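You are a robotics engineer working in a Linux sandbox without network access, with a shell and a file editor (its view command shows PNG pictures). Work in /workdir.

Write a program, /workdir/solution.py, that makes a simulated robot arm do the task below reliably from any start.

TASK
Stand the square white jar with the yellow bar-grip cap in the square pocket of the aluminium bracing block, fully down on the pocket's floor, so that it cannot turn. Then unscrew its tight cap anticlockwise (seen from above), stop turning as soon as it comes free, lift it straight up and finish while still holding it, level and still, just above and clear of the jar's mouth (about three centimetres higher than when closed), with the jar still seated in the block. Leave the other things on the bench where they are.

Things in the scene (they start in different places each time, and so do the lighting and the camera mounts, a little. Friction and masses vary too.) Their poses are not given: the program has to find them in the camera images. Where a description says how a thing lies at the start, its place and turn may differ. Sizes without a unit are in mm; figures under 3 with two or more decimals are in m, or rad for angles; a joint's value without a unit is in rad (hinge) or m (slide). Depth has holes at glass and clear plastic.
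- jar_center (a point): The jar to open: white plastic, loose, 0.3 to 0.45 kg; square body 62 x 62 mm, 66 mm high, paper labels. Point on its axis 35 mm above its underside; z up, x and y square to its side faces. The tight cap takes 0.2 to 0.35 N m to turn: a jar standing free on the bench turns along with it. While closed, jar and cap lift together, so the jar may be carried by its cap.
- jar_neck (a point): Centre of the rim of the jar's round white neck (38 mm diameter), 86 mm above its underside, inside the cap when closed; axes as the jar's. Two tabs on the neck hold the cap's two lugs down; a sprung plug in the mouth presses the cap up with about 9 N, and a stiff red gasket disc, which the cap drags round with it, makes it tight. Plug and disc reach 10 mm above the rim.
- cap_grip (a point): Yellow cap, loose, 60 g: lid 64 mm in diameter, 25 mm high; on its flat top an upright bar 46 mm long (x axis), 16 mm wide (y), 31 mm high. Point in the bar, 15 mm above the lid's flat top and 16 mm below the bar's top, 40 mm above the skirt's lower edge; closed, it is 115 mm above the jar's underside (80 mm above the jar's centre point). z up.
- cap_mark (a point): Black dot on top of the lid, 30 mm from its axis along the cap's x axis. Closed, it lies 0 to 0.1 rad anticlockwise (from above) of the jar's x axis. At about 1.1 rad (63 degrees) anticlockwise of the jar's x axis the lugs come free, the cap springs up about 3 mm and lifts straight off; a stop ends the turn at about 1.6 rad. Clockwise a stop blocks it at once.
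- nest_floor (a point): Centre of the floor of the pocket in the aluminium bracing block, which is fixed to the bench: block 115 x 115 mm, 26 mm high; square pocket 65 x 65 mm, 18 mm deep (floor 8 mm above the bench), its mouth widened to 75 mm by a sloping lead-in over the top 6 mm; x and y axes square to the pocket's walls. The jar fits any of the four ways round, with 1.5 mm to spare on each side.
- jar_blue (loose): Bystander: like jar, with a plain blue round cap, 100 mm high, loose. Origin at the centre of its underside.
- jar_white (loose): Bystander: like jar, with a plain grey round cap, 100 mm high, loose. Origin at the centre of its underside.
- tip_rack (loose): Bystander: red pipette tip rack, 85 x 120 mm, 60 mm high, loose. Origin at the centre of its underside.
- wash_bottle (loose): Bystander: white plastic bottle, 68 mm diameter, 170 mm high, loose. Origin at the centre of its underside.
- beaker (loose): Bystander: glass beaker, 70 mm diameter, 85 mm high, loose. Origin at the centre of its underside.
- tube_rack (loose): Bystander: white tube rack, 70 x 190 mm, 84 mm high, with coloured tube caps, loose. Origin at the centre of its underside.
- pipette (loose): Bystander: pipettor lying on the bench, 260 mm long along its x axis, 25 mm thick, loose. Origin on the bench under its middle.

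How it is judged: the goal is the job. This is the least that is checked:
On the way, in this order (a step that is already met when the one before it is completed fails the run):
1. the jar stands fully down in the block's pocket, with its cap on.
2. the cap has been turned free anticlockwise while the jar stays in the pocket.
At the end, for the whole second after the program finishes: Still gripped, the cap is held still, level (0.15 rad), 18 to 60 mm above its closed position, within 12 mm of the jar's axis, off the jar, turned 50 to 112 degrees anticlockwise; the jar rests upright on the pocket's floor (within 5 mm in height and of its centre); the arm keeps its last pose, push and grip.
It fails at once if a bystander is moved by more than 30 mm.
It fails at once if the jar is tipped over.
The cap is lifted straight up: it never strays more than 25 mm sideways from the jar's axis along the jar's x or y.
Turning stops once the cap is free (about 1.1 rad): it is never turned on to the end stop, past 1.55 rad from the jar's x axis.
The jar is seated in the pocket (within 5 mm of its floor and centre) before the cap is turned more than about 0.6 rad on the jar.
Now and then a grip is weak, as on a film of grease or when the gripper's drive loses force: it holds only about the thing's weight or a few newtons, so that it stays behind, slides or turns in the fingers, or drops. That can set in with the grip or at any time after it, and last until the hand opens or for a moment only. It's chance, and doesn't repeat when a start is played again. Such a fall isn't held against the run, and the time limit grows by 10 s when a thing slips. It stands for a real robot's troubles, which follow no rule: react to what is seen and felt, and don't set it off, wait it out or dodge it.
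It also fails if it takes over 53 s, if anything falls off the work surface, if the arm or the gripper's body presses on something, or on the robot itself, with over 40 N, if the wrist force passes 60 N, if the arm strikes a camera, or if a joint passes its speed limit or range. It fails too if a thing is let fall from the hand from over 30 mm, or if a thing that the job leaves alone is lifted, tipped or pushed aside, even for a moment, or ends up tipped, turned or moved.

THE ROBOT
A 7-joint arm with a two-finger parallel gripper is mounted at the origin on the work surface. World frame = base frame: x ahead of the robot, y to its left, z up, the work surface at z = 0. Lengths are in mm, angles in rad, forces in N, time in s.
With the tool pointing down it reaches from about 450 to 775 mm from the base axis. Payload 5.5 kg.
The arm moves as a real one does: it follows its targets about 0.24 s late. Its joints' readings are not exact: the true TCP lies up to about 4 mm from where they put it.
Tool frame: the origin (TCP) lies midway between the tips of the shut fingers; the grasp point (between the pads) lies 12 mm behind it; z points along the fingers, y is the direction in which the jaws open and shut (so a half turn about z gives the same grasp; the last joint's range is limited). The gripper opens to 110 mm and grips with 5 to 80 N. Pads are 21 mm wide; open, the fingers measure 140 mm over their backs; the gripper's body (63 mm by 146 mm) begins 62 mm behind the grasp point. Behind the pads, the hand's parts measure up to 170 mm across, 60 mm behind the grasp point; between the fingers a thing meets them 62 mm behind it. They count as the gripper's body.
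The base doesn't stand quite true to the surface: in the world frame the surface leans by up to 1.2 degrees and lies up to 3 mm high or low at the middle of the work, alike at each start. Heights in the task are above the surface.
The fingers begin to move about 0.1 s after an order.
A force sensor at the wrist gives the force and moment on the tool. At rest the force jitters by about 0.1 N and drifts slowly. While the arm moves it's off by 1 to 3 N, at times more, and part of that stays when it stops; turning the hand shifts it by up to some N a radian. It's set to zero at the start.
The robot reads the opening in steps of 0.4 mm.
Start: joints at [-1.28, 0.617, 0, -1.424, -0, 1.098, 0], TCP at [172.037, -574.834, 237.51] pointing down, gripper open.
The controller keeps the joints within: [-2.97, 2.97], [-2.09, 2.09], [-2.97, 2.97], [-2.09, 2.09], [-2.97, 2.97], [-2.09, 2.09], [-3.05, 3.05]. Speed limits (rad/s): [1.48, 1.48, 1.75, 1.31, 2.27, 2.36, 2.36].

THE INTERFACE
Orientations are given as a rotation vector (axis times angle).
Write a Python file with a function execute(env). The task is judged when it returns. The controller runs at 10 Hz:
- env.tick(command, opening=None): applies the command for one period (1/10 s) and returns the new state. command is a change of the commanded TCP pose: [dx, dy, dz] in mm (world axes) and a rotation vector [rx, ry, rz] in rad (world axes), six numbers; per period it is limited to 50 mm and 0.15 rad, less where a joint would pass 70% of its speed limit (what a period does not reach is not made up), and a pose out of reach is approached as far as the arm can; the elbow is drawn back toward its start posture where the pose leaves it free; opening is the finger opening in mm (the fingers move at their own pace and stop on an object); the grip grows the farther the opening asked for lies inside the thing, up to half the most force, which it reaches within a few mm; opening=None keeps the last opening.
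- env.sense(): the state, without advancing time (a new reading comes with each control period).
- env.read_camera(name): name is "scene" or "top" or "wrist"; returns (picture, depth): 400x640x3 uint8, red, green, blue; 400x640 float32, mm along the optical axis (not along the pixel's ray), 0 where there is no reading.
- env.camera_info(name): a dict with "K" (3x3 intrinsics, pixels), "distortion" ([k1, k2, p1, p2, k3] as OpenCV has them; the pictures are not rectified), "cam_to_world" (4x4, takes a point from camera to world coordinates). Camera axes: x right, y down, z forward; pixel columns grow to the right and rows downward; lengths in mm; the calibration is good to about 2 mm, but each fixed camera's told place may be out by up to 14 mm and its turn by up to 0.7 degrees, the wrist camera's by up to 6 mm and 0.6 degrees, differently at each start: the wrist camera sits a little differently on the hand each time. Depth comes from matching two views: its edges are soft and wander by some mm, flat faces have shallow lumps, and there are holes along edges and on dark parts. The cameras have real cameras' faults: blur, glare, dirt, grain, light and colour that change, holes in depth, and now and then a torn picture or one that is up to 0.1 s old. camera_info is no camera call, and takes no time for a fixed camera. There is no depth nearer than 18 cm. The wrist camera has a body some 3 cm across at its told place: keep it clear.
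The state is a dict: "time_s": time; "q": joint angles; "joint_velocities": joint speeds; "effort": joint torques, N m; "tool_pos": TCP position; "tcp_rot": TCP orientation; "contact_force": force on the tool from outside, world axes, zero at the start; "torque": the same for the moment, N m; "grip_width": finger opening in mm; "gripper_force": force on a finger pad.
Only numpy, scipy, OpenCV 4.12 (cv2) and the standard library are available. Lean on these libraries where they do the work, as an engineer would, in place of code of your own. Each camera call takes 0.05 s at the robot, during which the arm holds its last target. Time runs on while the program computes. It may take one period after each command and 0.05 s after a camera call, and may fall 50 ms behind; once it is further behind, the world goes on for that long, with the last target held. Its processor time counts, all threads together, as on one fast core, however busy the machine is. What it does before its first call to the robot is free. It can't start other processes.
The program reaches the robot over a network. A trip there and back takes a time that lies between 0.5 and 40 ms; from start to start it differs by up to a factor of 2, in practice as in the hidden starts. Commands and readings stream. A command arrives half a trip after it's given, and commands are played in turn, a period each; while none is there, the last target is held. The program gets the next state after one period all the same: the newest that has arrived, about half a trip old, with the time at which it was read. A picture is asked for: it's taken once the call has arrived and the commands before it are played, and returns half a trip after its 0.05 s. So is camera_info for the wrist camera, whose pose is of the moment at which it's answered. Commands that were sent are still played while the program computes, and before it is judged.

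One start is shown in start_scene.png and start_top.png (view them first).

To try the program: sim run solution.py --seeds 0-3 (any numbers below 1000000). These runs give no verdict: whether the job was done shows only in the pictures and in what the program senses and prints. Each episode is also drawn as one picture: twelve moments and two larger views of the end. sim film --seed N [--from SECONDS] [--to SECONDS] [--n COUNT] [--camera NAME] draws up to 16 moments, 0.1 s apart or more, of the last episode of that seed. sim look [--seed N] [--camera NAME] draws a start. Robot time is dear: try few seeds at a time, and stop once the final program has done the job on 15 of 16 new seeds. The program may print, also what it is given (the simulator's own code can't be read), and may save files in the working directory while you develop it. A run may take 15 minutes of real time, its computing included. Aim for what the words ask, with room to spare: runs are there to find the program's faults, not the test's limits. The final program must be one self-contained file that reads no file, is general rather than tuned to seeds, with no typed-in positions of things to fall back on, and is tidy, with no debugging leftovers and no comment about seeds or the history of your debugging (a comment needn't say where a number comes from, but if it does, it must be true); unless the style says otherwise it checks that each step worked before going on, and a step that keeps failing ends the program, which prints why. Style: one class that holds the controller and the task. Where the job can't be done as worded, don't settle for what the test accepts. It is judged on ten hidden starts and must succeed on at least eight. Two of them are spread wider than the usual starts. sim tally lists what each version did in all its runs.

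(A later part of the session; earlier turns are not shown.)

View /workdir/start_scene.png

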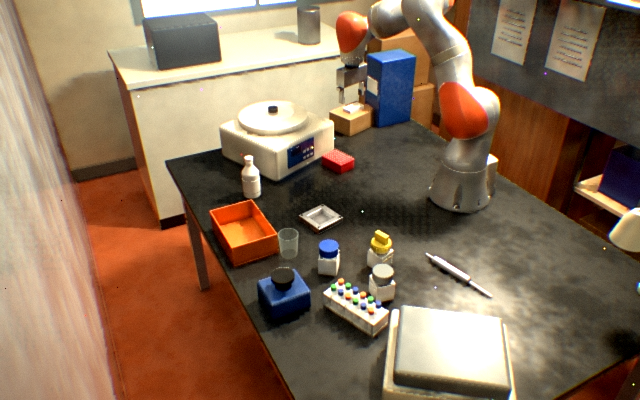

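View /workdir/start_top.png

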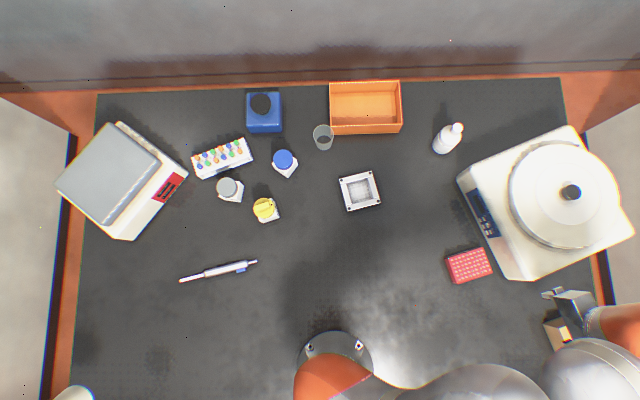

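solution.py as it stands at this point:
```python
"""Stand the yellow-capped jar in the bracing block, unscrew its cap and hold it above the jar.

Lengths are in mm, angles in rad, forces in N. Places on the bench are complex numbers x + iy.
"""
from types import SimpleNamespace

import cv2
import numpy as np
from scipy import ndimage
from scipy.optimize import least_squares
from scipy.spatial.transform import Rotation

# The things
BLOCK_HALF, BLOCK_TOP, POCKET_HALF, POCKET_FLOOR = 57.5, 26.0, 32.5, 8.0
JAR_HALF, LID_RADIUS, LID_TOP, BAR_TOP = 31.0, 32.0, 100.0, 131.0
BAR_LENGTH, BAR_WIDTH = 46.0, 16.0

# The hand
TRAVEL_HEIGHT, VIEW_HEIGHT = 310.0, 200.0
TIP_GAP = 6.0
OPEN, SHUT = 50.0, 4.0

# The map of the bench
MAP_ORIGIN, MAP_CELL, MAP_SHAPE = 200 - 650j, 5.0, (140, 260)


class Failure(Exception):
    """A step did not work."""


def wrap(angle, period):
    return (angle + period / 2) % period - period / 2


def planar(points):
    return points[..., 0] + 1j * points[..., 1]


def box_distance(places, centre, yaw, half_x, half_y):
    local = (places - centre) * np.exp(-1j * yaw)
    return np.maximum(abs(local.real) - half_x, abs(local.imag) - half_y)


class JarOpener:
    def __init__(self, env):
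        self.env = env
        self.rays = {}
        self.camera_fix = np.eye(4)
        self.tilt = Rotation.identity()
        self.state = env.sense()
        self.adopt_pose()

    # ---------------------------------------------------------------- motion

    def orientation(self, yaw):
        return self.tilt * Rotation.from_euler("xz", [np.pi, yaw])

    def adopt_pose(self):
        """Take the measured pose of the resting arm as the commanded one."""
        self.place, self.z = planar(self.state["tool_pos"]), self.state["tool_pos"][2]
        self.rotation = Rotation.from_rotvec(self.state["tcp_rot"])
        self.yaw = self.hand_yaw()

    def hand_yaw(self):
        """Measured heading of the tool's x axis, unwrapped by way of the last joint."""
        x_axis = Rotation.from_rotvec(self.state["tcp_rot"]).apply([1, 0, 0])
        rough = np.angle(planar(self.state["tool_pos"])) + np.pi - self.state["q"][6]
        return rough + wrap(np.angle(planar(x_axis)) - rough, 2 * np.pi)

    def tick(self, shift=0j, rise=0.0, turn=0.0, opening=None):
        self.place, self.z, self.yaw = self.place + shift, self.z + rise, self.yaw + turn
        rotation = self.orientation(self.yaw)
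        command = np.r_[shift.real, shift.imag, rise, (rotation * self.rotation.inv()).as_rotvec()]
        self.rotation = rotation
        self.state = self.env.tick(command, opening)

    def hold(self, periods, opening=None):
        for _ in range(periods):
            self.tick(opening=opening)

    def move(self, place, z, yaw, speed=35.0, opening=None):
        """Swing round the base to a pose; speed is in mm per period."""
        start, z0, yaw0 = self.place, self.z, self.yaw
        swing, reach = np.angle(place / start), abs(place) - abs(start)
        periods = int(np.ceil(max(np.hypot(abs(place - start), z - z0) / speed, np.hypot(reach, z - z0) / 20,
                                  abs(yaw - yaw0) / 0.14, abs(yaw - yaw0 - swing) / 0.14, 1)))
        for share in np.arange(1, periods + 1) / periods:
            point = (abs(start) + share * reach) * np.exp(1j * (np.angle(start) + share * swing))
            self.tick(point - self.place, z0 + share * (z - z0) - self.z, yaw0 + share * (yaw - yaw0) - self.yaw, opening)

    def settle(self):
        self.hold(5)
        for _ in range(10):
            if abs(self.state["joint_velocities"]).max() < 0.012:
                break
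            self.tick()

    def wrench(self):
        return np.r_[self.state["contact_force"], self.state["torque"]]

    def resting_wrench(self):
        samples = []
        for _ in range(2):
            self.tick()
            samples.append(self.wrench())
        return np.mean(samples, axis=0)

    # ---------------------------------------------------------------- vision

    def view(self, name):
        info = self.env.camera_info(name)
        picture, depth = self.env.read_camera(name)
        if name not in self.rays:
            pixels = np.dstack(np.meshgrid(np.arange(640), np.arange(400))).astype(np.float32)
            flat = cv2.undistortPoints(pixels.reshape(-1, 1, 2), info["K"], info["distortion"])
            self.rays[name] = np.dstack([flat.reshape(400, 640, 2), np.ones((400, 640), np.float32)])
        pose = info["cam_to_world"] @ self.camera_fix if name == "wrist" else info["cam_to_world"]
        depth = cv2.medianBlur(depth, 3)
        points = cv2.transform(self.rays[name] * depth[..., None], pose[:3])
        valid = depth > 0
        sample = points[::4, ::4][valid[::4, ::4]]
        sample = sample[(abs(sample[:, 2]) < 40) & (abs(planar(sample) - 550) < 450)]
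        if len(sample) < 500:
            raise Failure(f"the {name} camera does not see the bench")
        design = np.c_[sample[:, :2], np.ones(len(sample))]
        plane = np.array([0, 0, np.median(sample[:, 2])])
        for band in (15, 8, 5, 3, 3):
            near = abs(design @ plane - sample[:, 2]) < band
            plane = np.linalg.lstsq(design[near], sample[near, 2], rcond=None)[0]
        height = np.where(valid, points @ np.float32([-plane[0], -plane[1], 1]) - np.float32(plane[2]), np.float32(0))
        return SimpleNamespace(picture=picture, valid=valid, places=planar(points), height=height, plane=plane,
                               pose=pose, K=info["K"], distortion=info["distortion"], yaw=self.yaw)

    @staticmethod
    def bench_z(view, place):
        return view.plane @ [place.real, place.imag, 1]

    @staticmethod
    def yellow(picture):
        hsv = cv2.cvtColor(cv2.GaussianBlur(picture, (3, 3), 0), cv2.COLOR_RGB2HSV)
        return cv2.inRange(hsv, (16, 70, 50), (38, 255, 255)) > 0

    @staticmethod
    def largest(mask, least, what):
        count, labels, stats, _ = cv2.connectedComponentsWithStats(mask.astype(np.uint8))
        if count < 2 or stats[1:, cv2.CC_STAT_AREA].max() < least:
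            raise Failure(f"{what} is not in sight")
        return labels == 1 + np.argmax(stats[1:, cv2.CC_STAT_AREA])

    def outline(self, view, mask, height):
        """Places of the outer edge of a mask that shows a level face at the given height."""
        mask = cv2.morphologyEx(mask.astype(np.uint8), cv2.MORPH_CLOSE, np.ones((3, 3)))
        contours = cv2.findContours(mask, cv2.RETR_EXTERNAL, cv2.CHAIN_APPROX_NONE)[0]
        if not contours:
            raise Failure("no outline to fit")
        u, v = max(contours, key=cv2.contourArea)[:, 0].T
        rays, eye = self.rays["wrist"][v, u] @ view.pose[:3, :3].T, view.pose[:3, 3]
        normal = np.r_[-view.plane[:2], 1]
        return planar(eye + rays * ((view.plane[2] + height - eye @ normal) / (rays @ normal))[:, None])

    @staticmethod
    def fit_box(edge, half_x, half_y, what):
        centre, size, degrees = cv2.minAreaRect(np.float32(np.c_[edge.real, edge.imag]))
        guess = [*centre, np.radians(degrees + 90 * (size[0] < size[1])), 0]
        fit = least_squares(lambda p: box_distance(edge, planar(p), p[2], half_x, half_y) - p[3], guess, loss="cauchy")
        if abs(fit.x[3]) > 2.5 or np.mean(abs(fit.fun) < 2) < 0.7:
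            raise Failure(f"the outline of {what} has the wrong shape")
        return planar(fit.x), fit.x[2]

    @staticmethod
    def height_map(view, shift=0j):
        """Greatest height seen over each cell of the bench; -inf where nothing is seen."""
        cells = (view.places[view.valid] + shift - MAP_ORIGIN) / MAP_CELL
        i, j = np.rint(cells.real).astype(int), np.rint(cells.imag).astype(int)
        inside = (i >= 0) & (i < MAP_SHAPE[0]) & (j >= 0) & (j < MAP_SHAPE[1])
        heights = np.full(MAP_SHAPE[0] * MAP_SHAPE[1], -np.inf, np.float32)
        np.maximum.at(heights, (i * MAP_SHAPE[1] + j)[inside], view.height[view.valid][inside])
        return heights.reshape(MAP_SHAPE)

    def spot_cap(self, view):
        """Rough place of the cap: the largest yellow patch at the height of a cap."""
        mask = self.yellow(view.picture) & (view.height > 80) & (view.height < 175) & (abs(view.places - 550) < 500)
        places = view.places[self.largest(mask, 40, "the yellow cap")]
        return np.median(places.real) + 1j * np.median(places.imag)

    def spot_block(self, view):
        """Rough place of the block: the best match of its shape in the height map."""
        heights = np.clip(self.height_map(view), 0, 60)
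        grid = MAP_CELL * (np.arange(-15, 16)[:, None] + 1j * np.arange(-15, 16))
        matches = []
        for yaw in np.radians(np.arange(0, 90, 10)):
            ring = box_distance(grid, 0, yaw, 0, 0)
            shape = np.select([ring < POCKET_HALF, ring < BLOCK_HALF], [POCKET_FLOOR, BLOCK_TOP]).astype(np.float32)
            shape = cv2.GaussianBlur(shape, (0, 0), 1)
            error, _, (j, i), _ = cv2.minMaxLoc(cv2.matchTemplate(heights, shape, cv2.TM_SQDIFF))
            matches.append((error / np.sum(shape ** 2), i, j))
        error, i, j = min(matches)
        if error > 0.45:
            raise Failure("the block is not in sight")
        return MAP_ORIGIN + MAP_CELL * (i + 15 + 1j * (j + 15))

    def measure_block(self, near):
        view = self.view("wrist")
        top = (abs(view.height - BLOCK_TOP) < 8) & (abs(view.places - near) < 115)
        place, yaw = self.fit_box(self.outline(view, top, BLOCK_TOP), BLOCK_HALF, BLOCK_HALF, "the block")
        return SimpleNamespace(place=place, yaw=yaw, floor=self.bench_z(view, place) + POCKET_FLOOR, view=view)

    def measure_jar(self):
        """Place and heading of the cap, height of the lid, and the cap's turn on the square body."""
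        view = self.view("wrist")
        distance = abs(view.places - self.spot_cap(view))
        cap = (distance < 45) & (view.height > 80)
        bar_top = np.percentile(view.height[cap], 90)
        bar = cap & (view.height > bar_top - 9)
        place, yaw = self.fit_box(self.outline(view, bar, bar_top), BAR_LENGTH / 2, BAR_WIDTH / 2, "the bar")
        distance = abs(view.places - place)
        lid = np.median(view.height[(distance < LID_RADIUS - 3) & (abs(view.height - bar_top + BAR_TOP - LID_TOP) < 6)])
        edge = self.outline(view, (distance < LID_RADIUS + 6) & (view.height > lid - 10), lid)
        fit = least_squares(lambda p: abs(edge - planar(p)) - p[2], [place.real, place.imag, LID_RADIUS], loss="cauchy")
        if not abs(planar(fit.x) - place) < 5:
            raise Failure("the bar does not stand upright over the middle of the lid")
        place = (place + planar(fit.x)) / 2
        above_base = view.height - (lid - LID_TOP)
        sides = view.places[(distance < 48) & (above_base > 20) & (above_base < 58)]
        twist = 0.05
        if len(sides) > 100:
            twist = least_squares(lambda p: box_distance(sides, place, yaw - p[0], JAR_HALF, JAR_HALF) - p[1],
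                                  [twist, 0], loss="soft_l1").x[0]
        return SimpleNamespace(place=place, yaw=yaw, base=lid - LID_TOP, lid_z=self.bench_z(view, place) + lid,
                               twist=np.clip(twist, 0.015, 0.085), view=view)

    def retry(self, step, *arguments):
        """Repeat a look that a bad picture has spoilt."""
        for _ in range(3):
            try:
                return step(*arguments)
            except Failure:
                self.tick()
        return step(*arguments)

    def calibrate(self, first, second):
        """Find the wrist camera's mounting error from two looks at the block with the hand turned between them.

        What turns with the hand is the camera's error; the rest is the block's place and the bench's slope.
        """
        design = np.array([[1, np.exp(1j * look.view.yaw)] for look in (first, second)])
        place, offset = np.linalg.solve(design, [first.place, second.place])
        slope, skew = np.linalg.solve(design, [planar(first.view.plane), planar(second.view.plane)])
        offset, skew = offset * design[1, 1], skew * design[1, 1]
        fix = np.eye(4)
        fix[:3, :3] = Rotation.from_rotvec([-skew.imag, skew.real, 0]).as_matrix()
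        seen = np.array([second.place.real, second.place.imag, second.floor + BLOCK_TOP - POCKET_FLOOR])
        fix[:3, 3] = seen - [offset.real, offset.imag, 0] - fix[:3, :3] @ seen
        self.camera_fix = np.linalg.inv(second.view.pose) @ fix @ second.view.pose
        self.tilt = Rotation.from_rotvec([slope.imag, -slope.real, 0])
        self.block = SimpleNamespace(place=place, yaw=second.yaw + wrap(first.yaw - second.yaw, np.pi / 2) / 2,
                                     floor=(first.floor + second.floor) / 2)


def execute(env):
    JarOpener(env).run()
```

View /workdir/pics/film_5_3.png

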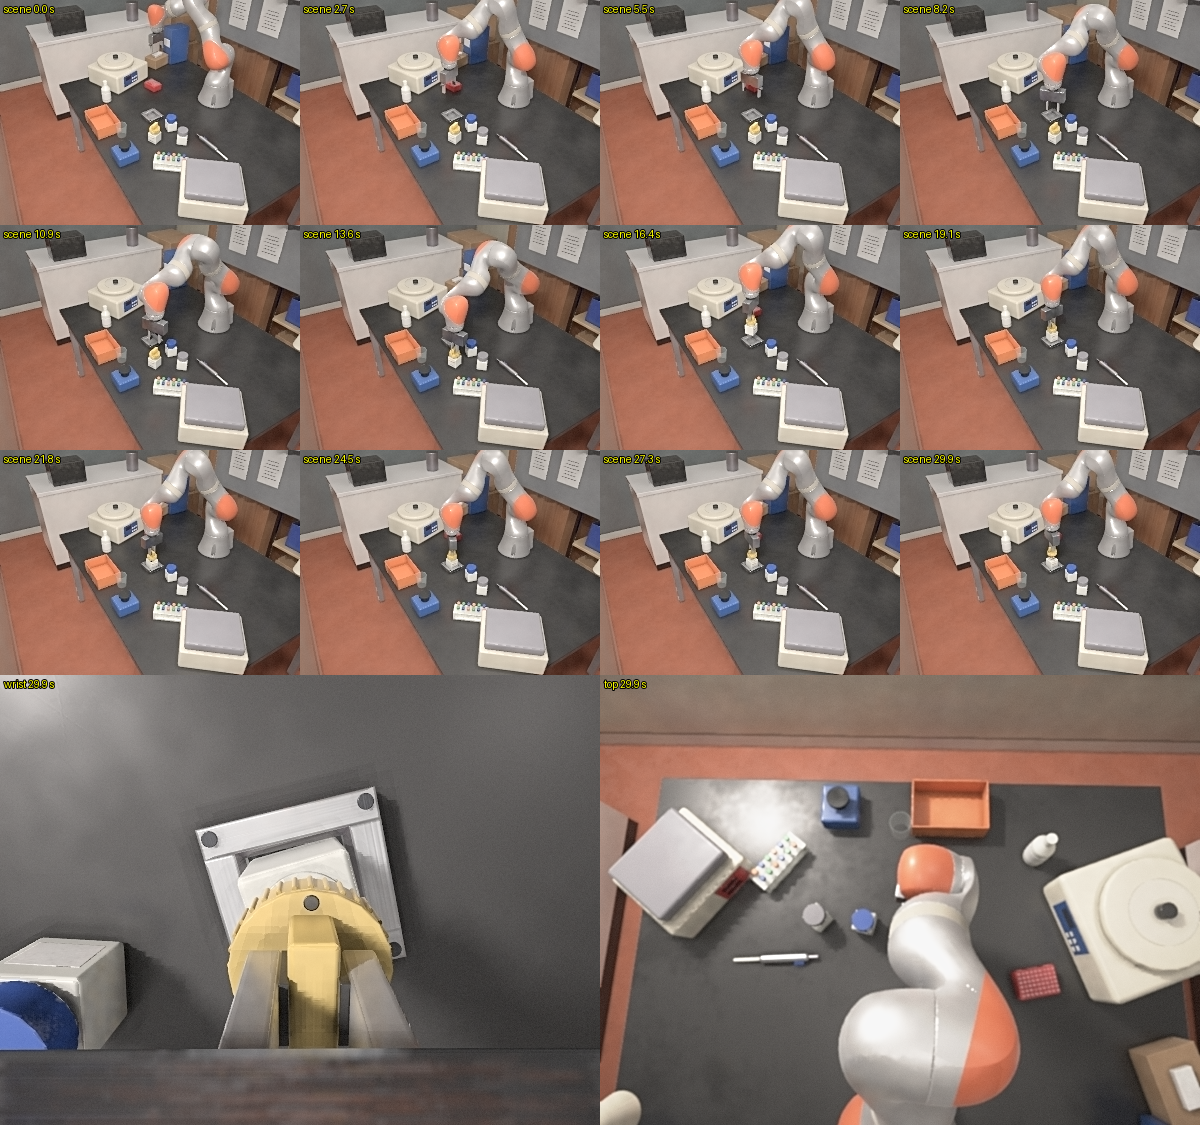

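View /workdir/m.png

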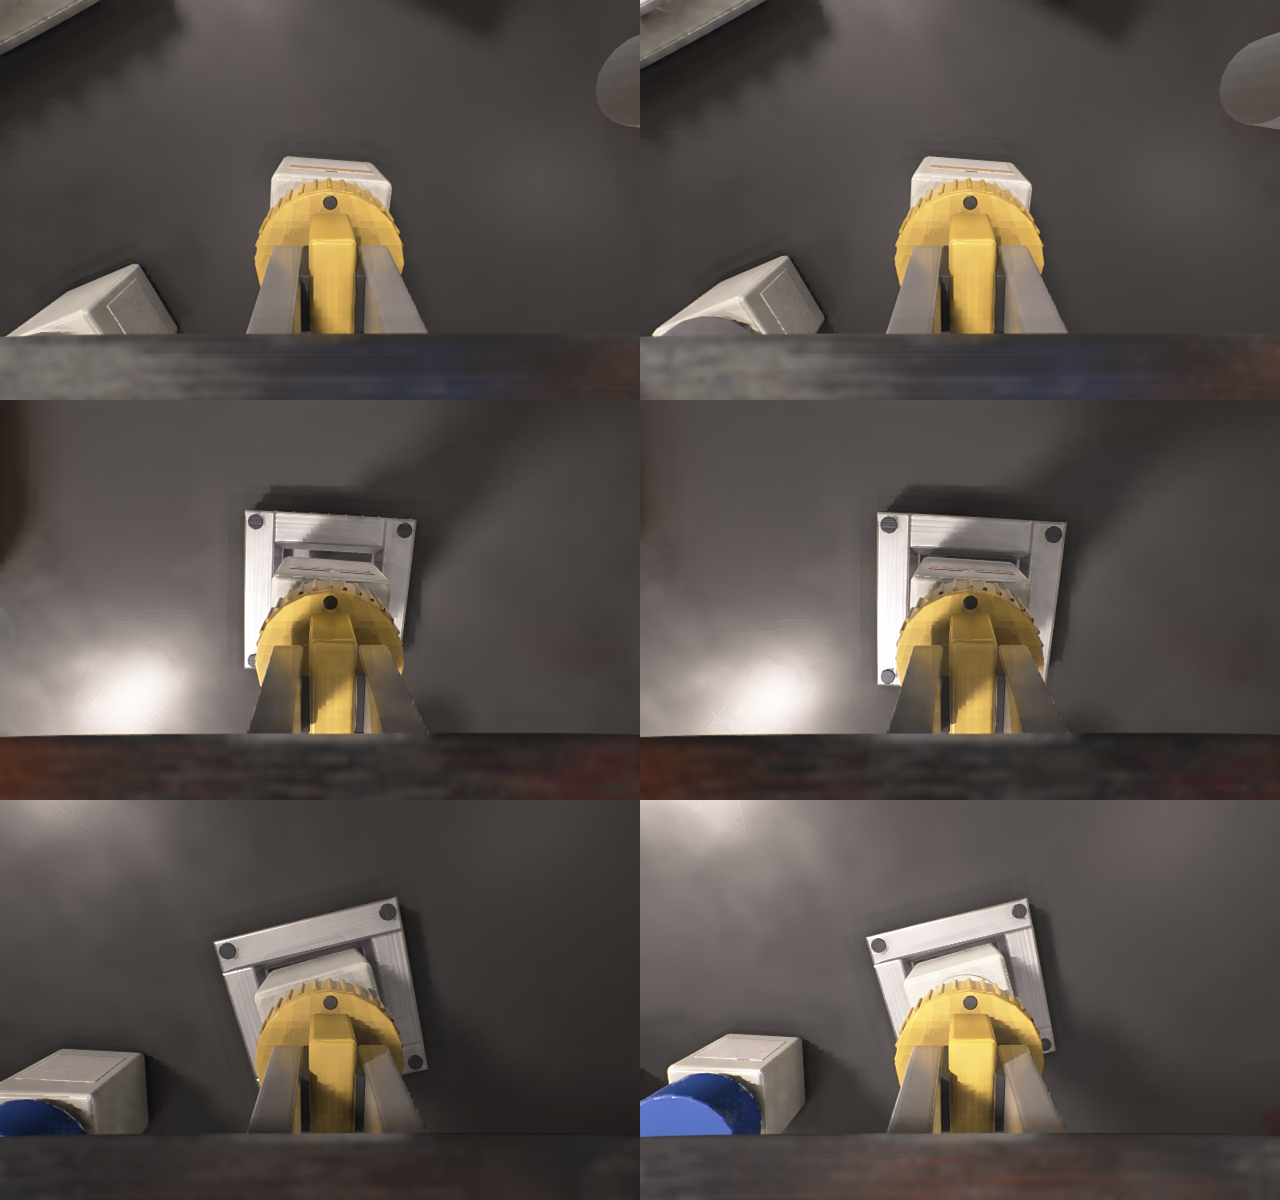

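```bash
cd /workdir; cat > solution.py <<'E'
"""Stand the yellow-capped jar in the bracing block, unscrew its cap and hold it above the jar.

Lengths are in mm, angles in rad, forces in N, speeds per control period.
A "place" is a point on the bench, written as the complex number x + iy.
A "height" is measured from the bench, a "z" in the robot's frame.
"""
from types import SimpleNamespace

import cv2
import numpy as np
from scipy import ndimage
from scipy.optimize import least_squares
from scipy.spatial.transform import Rotation

# Sizes of the things
BLOCK_HALF, BLOCK_TOP, POCKET_HALF, POCKET_FLOOR = 57.5, 26.0, 32.5, 8.0
JAR_HALF, LID_RADIUS, LID_TOP, BAR_TOP = 31.0, 32.0, 100.0, 131.0
BAR_LENGTH, BAR_WIDTH = 46.0, 16.0

# The hand
TRAVEL_Z, VIEW_Z = 310.0, 205.0
REACH = (455.0, 750.0)
OPEN, SHUT = 38.0, 4.0
TIP_GAP = 6.0            # fingertips above the lid when gripping
SIDE_GIVE = 0.05         # mm per period that the hand yields to each N from the side

# Carrying
CARRY_GAP = 12.0         # under the jar, so that it has not far to fall
CARRY_RADIUS = 58.0      # the jar's half diagonal and a margin
CARRY_SPEED = 11.0
OBSTACLE_HEIGHT = 105.0  # the least assumed for a bystander, as depth flattens small things

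# The cap; turns are counted from the pocket's axis, on which the jar has some play
SLOW_TURN, LAST_TURN, TURN_LIMIT = 1.0, 1.3, 1.45
CAP_LIFT = 31.0

# The map of the bench
MAP_ORIGIN, MAP_CELL, MAP_SHAPE = 200 - 650j, 5.0, (140, 260)

ATTEMPTS = 5


class Failure(Exception):
    """A step did not work."""


class BadGrip(Failure):
    """A step did not work, but may after letting go and gripping afresh."""


def wrap(angle, period):
    return (angle + period / 2) % period - period / 2


def nearest(angle, period, target):
    """The angle, give or take whole periods, that lies nearest to the target."""
    return target + wrap(angle - target, period)


def planar(points):
    return points[..., 0] + 1j * points[..., 1]


def box_distance(places, centre, yaw, half_x, half_y):
    """How far places lie outside a rectangle; negative inside it."""
    local = (places - centre) * np.exp(-1j * yaw)
    return np.maximum(abs(local.real) - half_x, abs(local.imag) - half_y)


def neutral_yaw(place):
    """Heading of the hand over a place with the last joint in the middle of its range."""
    return np.angle(place) + np.pi


def map_cells(places):
    cells = (places - MAP_ORIGIN) / MAP_CELL
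    return (np.clip(np.rint(cells.real).astype(int), 0, MAP_SHAPE[0] - 1),
            np.clip(np.rint(cells.imag).astype(int), 0, MAP_SHAPE[1] - 1))


class JarOpener:
    """The arm's controller, its vision and the task."""

    def __init__(self, env):
        self.env = env
        self.state = env.sense()
        self.adopt_pose()                # place, z, yaw, rotation: the commanded pose
        self.slope = 0j                  # of the bench; the hand is kept square to it
        self.zero = self.wrench()        # the force sensor's reading with the hand empty
        self.rays = {}
        self.camera_fix = np.eye(4)      # corrects the wrist camera's told pose
        self.block = None
        self.obstacles = None
        self.lid_gap = None              # from the lid up to the TCP in the present grip
        self.cap_at_grip = None          # the cap in the wrist picture when it was gripped
        self.rest_z = None               # TCP height at which the held thing stands again
        self.jar_yaw = None              # the pocket's axis along which the seated jar's x axis lies
        self.cap_is_free = False

    # ------------------------------------------------------------------ task

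    def run(self):
        try:
            self.do_job()
            print("Done: the jar stands in the block and its cap is held above it.")
        except Failure as failure:
            print(f"Stopped: {failure}.")

    def do_job(self):
        overview, cap_seen, block_seen = self.survey()
        self.examine_block(block_seen)
        jar = self.examine_jar(cap_seen + self.block.place - block_seen)
        self.map_obstacles(overview, (jar.place - cap_seen + self.block.place - block_seen) / 2, jar)
        for _ in range(ATTEMPTS):
            try:
                self.grasp(jar)
                if not self.is_seated(jar):
                    self.carry(jar)
                    self.seat()
                if not self.cap_is_free:
                    self.unscrew()
                self.lift_cap()
                return
            except BadGrip as trouble:
                print(f"At {self.state['time_s']:.1f} s {trouble}; gripping afresh.")
                self.let_go()
                jar = self.examine_jar(self.place)
        raise Failure(f"the job failed with {ATTEMPTS} grips")

    def survey(self):
        """Find the cap and the block roughly with one of the fixed cameras."""
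        def look(name):
            view = self.view(name)
            return view, self.spot_cap(view), self.spot_block(view)

        try:
            return self.retry(look, "top")
        except Failure:
            return self.retry(look, "scene")

    def examine_block(self, near):
        """Measure the block from both sides, which also calibrates the wrist camera."""
        yaw = neutral_yaw(near)
        self.move(self.place, TRAVEL_Z, self.yaw)
        self.move(near * np.exp(-0.2j), TRAVEL_Z, yaw - 1.2, opening=OPEN)
        self.arrive(near, VIEW_Z, yaw - 1.2)
        first = self.retry(self.measure_block, near)
        self.arrive(first.place, VIEW_Z, yaw + 1.0)
        self.calibrate(first, self.retry(self.measure_block, first.place))

    def examine_jar(self, near):
        """Look at the jar, line the hand up above its bar and measure it from there."""
        self.arrive(near, VIEW_Z, np.clip(self.yaw, neutral_yaw(near) - 2.0, neutral_yaw(near) + 2.0))
        jar = self.retry(self.measure_jar)
        yaw = nearest(jar.yaw, np.pi, np.clip(self.yaw, neutral_yaw(near) - 0.6, neutral_yaw(near)))
        if abs(jar.place - self.place) > 15 or abs(yaw - self.yaw) > 0.3:
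            self.arrive(jar.place, VIEW_Z, yaw)
            jar = self.retry(self.measure_jar)
        jar.yaw = nearest(jar.yaw, np.pi, yaw)
        return jar

    def is_seated(self, jar):
        if self.jar_yaw is None:
            return abs(jar.place - self.block.place) < 6 and jar.base < POCKET_FLOOR + 3
        if abs(jar.place - self.block.place) > 15:
            raise Failure("the cap has fallen off the jar")
        return True

    def grasp(self, jar):
        if not self.arrive(jar.place, jar.lid_z + TIP_GAP + 8, jar.yaw):
            raise Failure("the jar is out of reach")
        self.zero = self.wrench()
        if self.descend(jar.lid_z + TIP_GAP, 1.2):
            self.tick(rise=3.0)
        self.hold(2)
        self.zero = self.wrench()
        self.lid_gap, self.rest_z = self.z - jar.lid_z, self.z
        self.hold(5, SHUT)
        self.check_fingers()
        self.cap_at_grip = np.median([self.cap_in_picture() for _ in range(3)], axis=0)

    def carry(self, jar):
        """Carry the jar low over the bench to just above the pocket, squared up with it."""
        places, grounds, heights = self.plan_route(jar.place)
        heights = np.maximum(heights, jar.base + CARRY_GAP - abs(places - jar.place))
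        bench = self.block.floor - POCKET_FLOOR + ((places - self.block.place) * np.conj(self.slope)).real
        standing = bench + LID_TOP + self.lid_gap
        zs = standing + heights
        wrist = np.clip(self.yaw - neutral_yaw(jar.place), -1.3, 0.2)
        yaw = nearest(self.block.yaw + jar.twist, np.pi / 2, neutral_yaw(self.block.place) + wrist)

        self.move(self.place, self.z + CARRY_GAP, self.yaw, speed=4)
        self.hold(4)
        self.check_grip()
        if self.load()[2] > -1.5:
            raise BadGrip("the jar stayed behind")
        self.move(self.place, zs[0], self.yaw, speed=CARRY_SPEED)

        along = np.r_[0, np.cumsum(np.hypot(abs(np.diff(places)), np.diff(zs)) + 1e-6)]
        periods = int(max(along[-1] / CARRY_SPEED, abs(yaw - self.yaw) / 0.09)) + 1
        shares = np.cumsum(np.convolve(np.ones(periods) / periods, np.ones(4) / 4))
        start_yaw, loads = self.yaw, [self.load()]
        try:
            for count, share in enumerate(shares, 1):
                self.tick(np.interp(share * along[-1], along, places) - self.place,
                          np.interp(share * along[-1], along, zs) - self.z,
                          start_yaw + share * (yaw - start_yaw) - self.yaw)
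                change = self.load() - np.median(loads[-8:], axis=0)
                loads.append(self.load())
                if np.linalg.norm(change[:3]) > 15:
                    raise BadGrip("the jar ran into something")
                self.check_fingers()
                if count % 5 == 0 or change[2] > 2.5 or np.hypot(*change[3:5]) > 0.2:
                    self.check_grip()
            self.hold(2)
            self.check_grip()
        except BadGrip:
            self.halt()
            here = np.argmin(abs(places - self.place))
            clear = np.r_[0, np.flatnonzero(grounds == 0), len(places) - 1]
            spot = clear[np.argmin(abs(along[clear] - along[here]))]
            if spot != here and self.fingers_hold_something():
                self.move(places[spot], self.z, self.yaw, speed=6)
            self.rest_z = standing[spot]
            raise

    def seat(self):
        """Lower the jar to the pocket's floor, yielding sideways to the lead-in."""
        floor_z = self.rest_z = self.block.floor + LID_TOP + self.lid_gap
        for _ in range(90):
            self.check_fingers()
            load, above = self.load(), self.state["tool_pos"][2] - floor_z
            if load[2] > 0 and above < 2.5:
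                self.tick(rise=self.state["tool_pos"][2] - self.z)
                self.check_grip()
                return
            if above < -3:
                raise BadGrip("the pocket's floor was not felt")
            rise = -np.interp(self.z - floor_z, [1, 4, 21, 25], [0.4, 1.0, 1.0, 2.0]) * np.interp(load[2], [-2, 6], [1, 0])
            if load[2] > 7:
                rise = max(self.state["tool_pos"][2] - self.z, 0.1)
            self.tick(SIDE_GIVE * planar(load), rise, 0.02 * load[5])
        raise BadGrip("the jar does not go down into the pocket")

    def unscrew(self):
        """Turn the cap until its spring is felt, and make sure that it has left the jar."""
        if self.jar_yaw is None:
            self.jar_yaw = nearest(self.block.yaw, np.pi / 2, self.yaw - 0.05)
        origin = nearest(self.jar_yaw, np.pi, self.yaw - 0.7)
        limit = LAST_TURN
        while True:
            while self.yaw - origin < limit:
                self.yield_to_jar(0.05 if self.yaw - origin < SLOW_TURN else 0.02)
                if self.hand_yaw() - origin > SLOW_TURN and self.load()[2] > 4.5:
                    break
            self.hold(3)
            self.check_grip()
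            closed_z = self.z
            self.tick(rise=2.0)
            self.hold(4)
            if self.load()[2] > -2.0:
                self.cap_is_free = True
                return
            if self.yaw - origin >= TURN_LIMIT:
                raise Failure("the cap does not come free")
            self.descend(closed_z, 0.5)
            limit = min(max(LAST_TURN, self.yaw - origin + 0.08), TURN_LIMIT)

    def yield_to_jar(self, turn):
        """Turn for a period while neither pushing nor pulling on the cap."""
        load = self.load()
        self.tick(SIDE_GIVE * planar(load), np.clip(0.008 * load[2], -0.1, 0.1), turn)
        self.check_fingers()
        if np.linalg.norm(load[:3]) > 30 or abs(load[5]) > 0.9:
            raise BadGrip("the cap resists too much")

    def lift_cap(self):
        closed_z = self.block.floor + LID_TOP + self.lid_gap
        self.rest_z = closed_z + 3
        while self.z < closed_z + CAP_LIFT - 0.01:
            self.tick(rise=min(1.5 if self.z < closed_z + 10 else 3.0, closed_z + CAP_LIFT - self.z))
            self.check_fingers()
            if self.load()[2] < -15:
                raise BadGrip("the cap catches on the jar")
        self.settle()
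        self.check_grip()
        if self.load()[2] < -3.0:
            self.cap_is_free, self.rest_z = False, closed_z
            raise BadGrip("the jar came up with the cap")

    def let_go(self):
        """Set down whatever is still in the fingers, then open them."""
        self.halt()
        if self.fingers_hold_something():
            self.descend(min(self.z, self.rest_z + 30), 3.0) or self.descend(min(self.z, self.rest_z), 1.2)
        self.hold(5, OPEN + 10)
        self.move(self.place, self.z + 30, self.yaw, speed=10)
        self.tick(opening=OPEN)

    # ------------------------------------------------------------------ grip

    def fingers_hold_something(self):
        return self.state["grip_width"] > BAR_WIDTH - 5

    def check_fingers(self):
        if not self.fingers_hold_something():
            raise BadGrip("the bar left the fingers")
        if self.state["grip_width"] > BAR_WIDTH + 2.5:
            raise BadGrip("the bar turned in the fingers")
        if self.state["gripper_force"] < 15:
            raise BadGrip("the fingers lost their force")

    def check_grip(self):
        """The cap must lie in the fingers as it was gripped; a second picture rules out a torn one."""
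        self.check_fingers()
        if all(abs(self.cap_in_picture() - self.cap_at_grip).max() > 5 for _ in range(2)):
            raise BadGrip("the cap slid in the fingers")

    # ------------------------------------------------------------------ route

    def map_obstacles(self, overview, shift, jar):
        """Map all that stands on the bench but the jar and the block. What has no depth may be glass."""
        seen = np.fmin(self.height_map(overview, shift), self.height_map(jar.view))
        blind = ndimage.binary_opening(np.isnan(seen), np.ones((4, 4)))
        solid = ndimage.binary_opening(seen > 12, np.ones((2, 2)))
        i, j = np.indices(MAP_SHAPE)
        places = MAP_ORIGIN + MAP_CELL * (i + 1j * j)
        others = ((box_distance(places, jar.place, jar.yaw, JAR_HALF, JAR_HALF) > 16)
                  & (box_distance(places, self.block.place, self.block.yaw, BLOCK_HALF, BLOCK_HALF) > 14))
        self.obstacles = np.where((blind | solid) & others, np.fmax(seen + 10, OBSTACLE_HEIGHT), 0)

    def plan_route(self, start):
        """Choose a curve to the pocket that passes round the bystanders, or else over them.

        Returns its places, the height of what lies under the jar there, and the height to carry it at.
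        """
        goal = self.block.place
        room = MAP_CELL * ndimage.distance_transform_edt(self.obstacles == 0)
        handles = np.r_[0, np.outer([130, 300], np.exp(2j * np.pi * np.arange(12) / 12)).ravel()]
        leave, enter = (grid.reshape(-1, 1) for grid in np.meshgrid(start + handles, goal + handles))
        t = np.linspace(0, 1, 80)
        curves = (1 - t) ** 3 * start + 3 * t * (1 - t) ** 2 * leave + 3 * t ** 2 * (1 - t) * enter + t ** 3 * goal
        clearance = room[map_cells(curves)]
        unreachable = abs(abs(curves) - np.clip(abs(curves), *REACH))
        toll = 1 + np.interp(clearance, [CARRY_RADIUS - 1, CARRY_RADIUS, CARRY_RADIUS + 25], [15, 2, 0]) + unreachable
        places = curves[np.argmin(np.sum(toll * abs(np.gradient(curves, axis=1)), axis=1))]

        cells = map_cells(places)
        tallest = ndimage.maximum_filter(self.obstacles, 2 * int(CARRY_RADIUS / MAP_CELL) + 3)
        over_block = box_distance(places, goal, self.block.yaw, BLOCK_HALF, BLOCK_HALF) < CARRY_RADIUS - 8
        grounds = np.where(room[cells] < CARRY_RADIUS, tallest[cells], BLOCK_TOP * over_block)
        along = np.r_[0, np.cumsum(abs(np.diff(places)))]
        return places, grounds, CARRY_GAP + np.max(grounds - 1.5 * abs(along[:, None] - along), axis=1)

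    # ------------------------------------------------------------------ motion

    def adopt_pose(self):
        """Take the measured pose of the resting arm as the commanded one."""
        self.place, self.z = planar(self.state["tool_pos"]), self.state["tool_pos"][2]
        self.rotation = Rotation.from_rotvec(self.state["tcp_rot"])
        self.yaw = self.hand_yaw()

    def hand_yaw(self):
        """Measured heading of the tool's x axis, unwrapped by way of the last joint."""
        x_axis = Rotation.from_rotvec(self.state["tcp_rot"]).apply([1, 0, 0])
        rough = neutral_yaw(planar(self.state["tool_pos"])) - self.state["q"][6]
        return nearest(np.angle(planar(x_axis)), 2 * np.pi, rough)

    def wrench(self):
        return np.r_[self.state["contact_force"], self.state["torque"]]

    def load(self):
        return self.wrench() - self.zero

    def tick(self, shift=0j, rise=0.0, turn=0.0, opening=None):
        self.place, self.z, self.yaw = self.place + shift, self.z + rise, self.yaw + turn
        tilt = Rotation.from_rotvec([self.slope.imag, -self.slope.real, 0])
        rotation = tilt * Rotation.from_euler("xz", [np.pi, self.yaw])
        command = np.r_[shift.real, shift.imag, rise, (rotation * self.rotation.inv()).as_rotvec()]
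        self.rotation = rotation
        self.state = self.env.tick(command, opening)

    def hold(self, periods, opening=None):
        for _ in range(periods):
            self.tick(opening=opening)

    def halt(self):
        """Stop where the arm is, not where its target has run ahead to."""
        position = self.state["tool_pos"]
        self.tick(planar(position) - self.place, position[2] - self.z, np.clip(self.hand_yaw() - self.yaw, -0.1, 0.1))

    def settle(self):
        self.hold(4)
        for _ in range(10):
            if abs(self.state["joint_velocities"]).max() < 0.015:
                break
            self.tick()

    def move(self, place, z, yaw, speed=38.0, opening=None):
        """Swing round the base to a pose, within the joints' speed limits."""
        start, start_z, start_yaw = self.place, self.z, self.yaw
        swing, stretch, rise, turn = np.angle(place / start), abs(place) - abs(start), z - start_z, yaw - start_yaw
        periods = int(np.ceil(max(np.hypot(abs(place - start), rise) / speed, np.hypot(stretch, rise) / 20,
                                  abs(turn) / 0.14, abs(turn - swing) / 0.14)))
        for share in np.linspace(0, 1, periods + 1)[1:]:
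            point = (abs(start) + share * stretch) * np.exp(1j * (np.angle(start) + share * swing))
            self.tick(point - self.place, start_z + share * rise - self.z, start_yaw + share * turn - self.yaw, opening)

    def arrive(self, place, z, yaw):
        """Move through free space and come to rest; tells whether the pose was reached."""
        for _ in range(2):
            self.move(place, z, yaw)
            self.settle()
            miss = np.linalg.norm(self.state["tool_pos"] - [place.real, place.imag, z])
            if miss < 1.5 and abs(self.hand_yaw() - yaw) < 0.02:
                return True
            self.adopt_pose()
        return False

    def descend(self, z, speed):
        """Go straight down to z unless something is touched first; tells whether it was."""
        for _ in range(int((self.z - z) / speed) + 4):
            self.tick(rise=-min(speed, self.z - z))
            if self.load()[2] > 3.5:
                self.halt()
                return True
        return False

    # ------------------------------------------------------------------ vision

    def retry(self, look, *arguments):
        """Repeat a look that a bad picture may have spoilt."""
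        for _ in range(3):
            try:
                return look(*arguments)
            except Failure:
                self.tick()
        return look(*arguments)

    def view(self, name):
        """A picture with each pixel's place and its height above the plane fitted to the bench."""
        info = self.env.camera_info(name)
        picture, depth = self.env.read_camera(name)
        if name not in self.rays:
            pixels = np.float32(np.dstack(np.indices(depth.shape)[::-1]))
            flat = cv2.undistortPoints(pixels.reshape(-1, 1, 2), info["K"], info["distortion"])
            self.rays[name] = np.dstack([flat.reshape(pixels.shape), np.ones_like(depth)])
        pose = info["cam_to_world"] @ self.camera_fix if name == "wrist" else info["cam_to_world"]
        depth = cv2.medianBlur(depth, 3)
        points, valid = cv2.transform(self.rays[name] * depth[..., None], pose[:3]), depth > 0
        sample = points[::4, ::4][valid[::4, ::4]]
        sample = sample[(abs(sample[:, 2]) < 45) & (abs(planar(sample) - np.mean(REACH)) < 550)]
        if len(sample) < 500:
            raise Failure(f"the {name} camera does not see the bench")
        design = np.c_[sample[:, :2], np.ones(len(sample))]
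        plane = np.array([0, 0, np.median(sample[:, 2])])
        for band in (15, 8, 5, 3, 3):
            near = abs(design @ plane - sample[:, 2]) < band
            plane = np.linalg.lstsq(design[near], sample[near, 2], rcond=None)[0]
        height = np.where(valid, points @ np.float32([-plane[0], -plane[1], 1]) - np.float32(plane[2]), np.float32(0))
        return SimpleNamespace(picture=picture, valid=valid, places=planar(points), height=height,
                               plane=plane, pose=pose, yaw=self.hand_yaw())

    @staticmethod
    def bench_z(view, place):
        return view.plane @ [place.real, place.imag, 1]

    @staticmethod
    def height_map(view, shift=0j):
        """Greatest height seen over each cell of the bench; NaN where nothing is seen."""
        heights = np.full(MAP_SHAPE, -np.inf, np.float32)
        cells = np.ravel_multi_index(map_cells(view.places[view.valid] + shift), MAP_SHAPE)
        np.maximum.at(heights.reshape(-1), cells, view.height[view.valid])
        return np.where(np.isinf(heights), np.nan, heights)

    @staticmethod
    def yellowness(picture):
        """Saturation (0 to 255) of the pixels whose hue is yellow, 0 elsewhere."""
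        hsv = cv2.cvtColor(cv2.GaussianBlur(picture, (3, 3), 0), cv2.COLOR_RGB2HSV)
        return hsv[..., 1] & cv2.inRange(hsv, (15, 0, 35), (40, 255, 255))

    def spot_cap(self, view):
        """Rough place of the cap: the yellowest patch of a cap's size and height."""
        yellow = self.yellowness(view.picture)
        mask = (yellow > 60) & (view.height > 80) & (view.height < 175) & (abs(view.places) > 300)
        _, labels = cv2.connectedComponents(mask.astype(np.uint8))
        scores = np.bincount(labels[mask], (yellow[mask] - 60.0) ** 2, minlength=1)
        for label in np.argsort(-scores[1:])[:5] + 1:
            places = view.places[labels == label]
            centre = np.median(places.real) + 1j * np.median(places.imag)
            if 12 < np.percentile(abs(places - centre), 90) < 50 and abs(centre) < REACH[1] + 100:
                return complex(centre)
        raise Failure("the yellow cap is not in sight on an upright jar")

    def spot_block(self, view):
        """Rough place of the block: the best match of its shape in the height map."""
        heights = np.clip(np.nan_to_num(self.height_map(view)), 0, 60)
        half = 15
        steps = MAP_CELL * np.arange(-half, half + 1)
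        matches = []
        for yaw in np.radians(np.arange(0, 90, 10)):
            ring = box_distance(steps[:, None] + 1j * steps, 0, yaw, 0, 0)
            shape = np.select([ring < POCKET_HALF, ring < BLOCK_HALF], [POCKET_FLOOR, BLOCK_TOP])
            shape = cv2.GaussianBlur(np.float32(shape), (0, 0), 1)
            error, _, (j, i), _ = cv2.minMaxLoc(cv2.matchTemplate(heights, shape, cv2.TM_SQDIFF))
            matches.append((error / np.sum(shape ** 2), i, j))
        error, i, j = min(matches)
        if error > 0.45:
            raise Failure("the block is not in sight")
        return MAP_ORIGIN + MAP_CELL * complex(i + half, j + half)

    def outline(self, view, mask, height):
        """Places along the outer edge of a level face at the given height in a wrist view."""
        mask = cv2.morphologyEx(mask.astype(np.uint8), cv2.MORPH_CLOSE, np.ones((3, 3)))
        contours = cv2.findContours(mask, cv2.RETR_EXTERNAL, cv2.CHAIN_APPROX_NONE)[0]
        if not contours:
            raise Failure("the wrist camera finds no outline where it expects one")
        u, v = max(contours, key=cv2.contourArea)[:, 0].T
        rays, eye = self.rays["wrist"][v, u] @ view.pose[:3, :3].T, view.pose[:3, 3]
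        normal = np.r_[-view.plane[:2], 1]
        return planar(eye + rays * ((view.plane[2] + height - eye @ normal) / (rays @ normal))[:, None])

    @staticmethod
    def fit_box(edge, half_x, half_y, name):
        """Place and heading of a rectangle of known size, from its outline."""
        centre, size, degrees = cv2.minAreaRect(np.float32(np.c_[edge.real, edge.imag]))
        guess = [*centre, np.radians(degrees + 90 * (size[0] < size[1])), 0]
        fit = least_squares(lambda p: box_distance(edge, planar(p), p[2], half_x, half_y) - p[3], guess, loss="cauchy")
        if abs(fit.x[3]) > 2.5 or np.mean(abs(fit.fun) < 2) < 0.6:
            raise Failure(f"the outline of {name} has the wrong shape")
        return planar(fit.x), fit.x[2]

    def measure_block(self, near):
        view = self.view("wrist")
        top = (abs(view.height - BLOCK_TOP) < 8) & (abs(view.places - near) < 120)
        place, yaw = self.fit_box(self.outline(view, top, BLOCK_TOP), BLOCK_HALF, BLOCK_HALF, "the block")
        return SimpleNamespace(place=place, yaw=yaw, floor=self.bench_z(view, place) + POCKET_FLOOR, view=view)

    def measure_jar(self):
        """Place and heading of the cap, its height, and how far it is twisted on the square body."""
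        view = self.view("wrist")
        cap = (abs(view.places - self.spot_cap(view)) < 45) & (view.height > 80)
        bar_top = np.percentile(view.height[cap], 90)
        edge = self.outline(view, cap & (view.height > bar_top - 9), bar_top)
        bar, yaw = self.fit_box(edge, BAR_LENGTH / 2, BAR_WIDTH / 2, "the bar")

        distance = abs(view.places - bar)
        flat = (distance < LID_RADIUS - 3) & (abs(view.height - (bar_top - BAR_TOP + LID_TOP)) < 6)
        if flat.sum() < 500:
            raise Failure("the cap's lid is not seen lying level")
        lid = float(np.median(view.height[flat]))
        edge = self.outline(view, (distance < LID_RADIUS + 6) & (view.height > lid - 10), lid)
        circle = least_squares(lambda p: abs(edge - planar(p)) - p[2], [bar.real, bar.imag, LID_RADIUS], loss="cauchy")
        if abs(planar(circle.x) - bar) > 8:
            raise Failure("the bar does not stand over the middle of the lid")
        place = (bar + planar(circle.x)) / 2

        base, twist = lid - LID_TOP, 0.05
        sides = view.places[(distance < 48) & (view.height > base + 20) & (view.height < base + 58)]
        if len(sides) > 100:
            twist = least_squares(lambda p: box_distance(sides, place, yaw - p[0], JAR_HALF, JAR_HALF) - p[1],
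                                  [twist, 0], loss="soft_l1").x[0]
        return SimpleNamespace(place=place, yaw=yaw, base=base, lid_z=self.bench_z(view, place) + lid,
                               twist=np.clip(twist, 0.015, 0.085), view=view)

    def cap_in_picture(self):
        """Left edge, top edge and width, in pixels, of the held cap in the wrist picture."""
        yellow = self.yellowness(self.env.read_camera("wrist")[0][130:300, 200:440])
        mask = cv2.morphologyEx(np.uint8(yellow > max(50, 0.55 * np.percentile(yellow, 90))), cv2.MORPH_OPEN,
                                np.ones((3, 3)))
        stats = cv2.connectedComponentsWithStats(mask)[2][1:]
        return stats[np.argmax(stats[:, cv2.CC_STAT_AREA]), :3] if len(stats) else np.zeros(3)

    def calibrate(self, first, second):
        """Find the wrist camera's mounting error from two looks at the block, the hand turned between them.

        What turns with the hand is the camera's error; the rest is the block's place and the bench's slope.
        """
        design = np.array([[1, np.exp(1j * (look.view.yaw - second.view.yaw))] for look in (first, second)])
        place, offset = np.linalg.solve(design, [first.place, second.place])
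        slope, skew = np.linalg.solve(design, [planar(first.view.plane), planar(second.view.plane)])
        if abs(offset) > 15 or abs(slope) > 0.04:
            raise Failure("the two looks at the block do not agree")
        seen = np.array([second.place.real, second.place.imag, second.floor - POCKET_FLOOR + BLOCK_TOP])
        fix = np.eye(4)
        fix[:3, :3] = Rotation.from_rotvec([-skew.imag, skew.real, 0]).as_matrix()
        fix[:3, 3] = seen - [offset.real, offset.imag, 0] - fix[:3, :3] @ seen
        self.camera_fix = np.linalg.inv(second.view.pose) @ fix @ second.view.pose
        self.slope = slope
        self.block = SimpleNamespace(place=place, yaw=(second.yaw + nearest(first.yaw, np.pi / 2, second.yaw)) / 2,
                                     floor=(first.floor + second.floor) / 2)


def execute(env):
    JarOpener(env).run()
E
cat > dbg.py <<'E'

import pickle,os,sys
LOG=[];SN={'pics':[],'routes':[],'views':[]}
class Dbg(JarOpener):
    tag='init'
    def tick(s,*a,**k):
        super().tick(*a,**k);LOG.append((s.tag,s.place,s.z,s.yaw,s.hand_yaw(),dict(s.state,contact_force=s.load()[:3],torque=s.load()[3:])))
    def cap_in_picture(s):
        e=s.env
        class P:
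            def read_camera(_,n):
                r=e.read_camera(n);SN['last']=r[0];return r
        s.env=P()
        try:r=super().cap_in_picture()
        finally:s.env=e
        SN['pics'].append((s.tag,s.state['time_s'],r,SN['last']));return r
    def plan_route(s,a):
        r=super().plan_route(a);SN['routes'].append((s.obstacles,r));return r
    def view(s,n):
        v=super().view(n);SN['views'].append((n,v.picture,v.height));return v
    def retry(s,f,*a):
        def g(*a):
            try:return f(*a)
            except Failure as e: print('  look failed',e);raise
        return super().retry(g,*a)
def _w(n):
    f=getattr(JarOpener,n)
    def g(s,*a):
        s.tag=n;t=s.state['time_s'];k=len(LOG)
        try:
            r=f(s,*a);return r
        finally:
            x=''
            F=np.array([np.r_[l[5]['contact_force'],l[5]['torque']] for l in LOG[k:]]+[np.zeros(6)])
            if n=='examine_block' and s.block:x=f'{s.block.place:.1f} fix {s.camera_fix[:3,3].round(1)} slope {s.slope:.4f}'
            if n=='grasp':j=a[0];x=f'{j.place:.1f} base {j.base:.1f} twist {j.twist:.3f} gap {s.lid_gap:.1f} F {s.load()[:3].round(1)}'
            if n=='carry':x=f'maxh {SN["routes"][-1][1][2].max():.0f} Fz {s.load()[2]:.1f}'
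            if n=='seat':x=f'off {s.place-s.block.place:.1f} dz {s.z-s.rest_z:.1f} maxF {abs(F[:,:3]).max(0).round(1)}'
            if n=='unscrew':x=f'turn {wrap(s.hand_yaw()-s.jar_yaw-.7,np.pi)+.7:.3f} off {s.place-s.block.place:.1f} Fz {s.load()[2]:.1f} maxF {abs(F).max(0).round(1)}'
            if n=='lift_cap':x=f'Fz {s.load()[2]:.1f} min {F[:,2].min():.1f} picdev {np.array([p[2]-s.cap_at_grip for p in SN["pics"]]).__abs__().max(0)}'
            if x:print(f'{n} {t:.1f}-{s.state["time_s"]:.1f} {x}')
    setattr(Dbg,n,g)
for n in 'examine_block examine_jar grasp carry seat unscrew lift_cap let_go'.split():_w(n)
def execute(env):
    d=Dbg(env)
    try: d.run()
    finally:
        f='/workdir/data/r%d.pkl'%(abs(d.block.place.real*100) if d.block else 0);print(f);pickle.dump((LOG,SN),open(f,'wb'))
E
cat solution.py dbg.py > run.py; sim run run.py --seeds 4-6
```

```text
seed 4: ran (38.92 s)
  peaks (forces smoothed over 0.04 s; joint_speed as a share of its limit): {'wrist_N': 8.95, 'joint_speed': 0.54}
  printed:
    examine_block 0.0-7.0 520.8-73.6j fix [-1.2  3.   0.6] slope 0.0084+0.0077j
    grasp 10.7-13.6 406.3+133.6j base 0.3 twist 0.048 gap 6.0 F [-0.3 -0.   1.1]
    carry 13.6-19.7 maxh 117 Fz -4.3
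    seat 19.7-23.0 off -0.4-0.5j dz 0.2 maxF [3.4 2.2 8.4]
    unscrew 23.0-26.3 turn 1.203 off -1.2-1.2j Fz 6.2 maxF [3.6 4.3 8.2 1.  0.7 0.4]
    At 26.3 s the cap slid in the fingers; gripping afresh.
    grasp 29.4-32.3 520.9-74.4j base 9.7 twist 0.015 gap 6.0 F [-0.7 -1.1  1.1]
    unscrew 32.3-36.0 turn 1.317 off 0.2-1.8j Fz 2.8 maxF [1.5 3.4 5.3 0.7 0.3 0.3]
    lift_cap 36.0-37.5 Fz -0.9 min -1.4 picdev [1. 7. 4.]
    Done: the jar stands in the block and its cap is held above it.
    /workdir/data/r52075.pkl
seed 5: ran (32.32 s)
  peaks (forces smoothed over 0.04 s; joint_speed as a share of its limit): {'wrist_N': 8.21, 'joint_speed': 0.55}
  printed:
    examine_block 0.0-6.7 602.4-170.9j fix [-2.6  6.4  1.5] slope 0.0122+0.0086j
    grasp 10.7-13.7 506.6+308.9j base 0.3 twist 0.072 gap 6.0 F [ 0.1 -0.3  0.4]
    carry 13.7-21.3 maxh 38 Fz -4.1
    seat 21.3-24.6 off 0.1-0.1j dz 0.0 maxF [2.6 0.3 7.6]
    unscrew 24.6-28.2 turn 1.166 off -0.5-0.3j Fz 4.2 maxF [1.6 1.8 7.  0.3 0.3 0.4]
    lift_cap 28.2-30.9 Fz -0.5 min -3.0 picdev [1. 6. 3.]
    Done: the jar stands in the block and its cap is held above it.
    /workdir/data/r60241.pkl
seed 6: ran (30.32 s)
  peaks (forces smoothed over 0.04 s; joint_speed as a share of its limit): {'wrist_N': 10.3, 'joint_speed': 0.54}
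  printed:
    examine_block 0.0-6.9 534.6-139.1j fix [-3.   1.5  0.2] slope 0.0090+0.0076j
    grasp 12.1-15.8 445.8+351.4j base 0.7 twist 0.050 gap 6.0 F [ 0.4 -0.   0.6]
    carry 15.8-24.7 maxh 120 Fz -3.9
    At 24.7 s the cap slid in the fingers; gripping afresh.
      look failed the yellow cap is not in sight on an upright jar
      look failed the yellow cap is not in sight on an upright jar
      look failed the yellow cap is not in sight on an upright jar
      look failed the yellow cap is not in sight on an upright jar
    Stopped: the yellow cap is not in sight on an upright jar.
    /workdir/data/r53462.pkl
seed 4 drawn, picture: /workdir/pics/film_8_4.png
seed 5 drawn, picture: /workdir/pics/film_8_5.png
seed 6 drawn, picture: /workdir/pics/film_8_6.png
3 run
```

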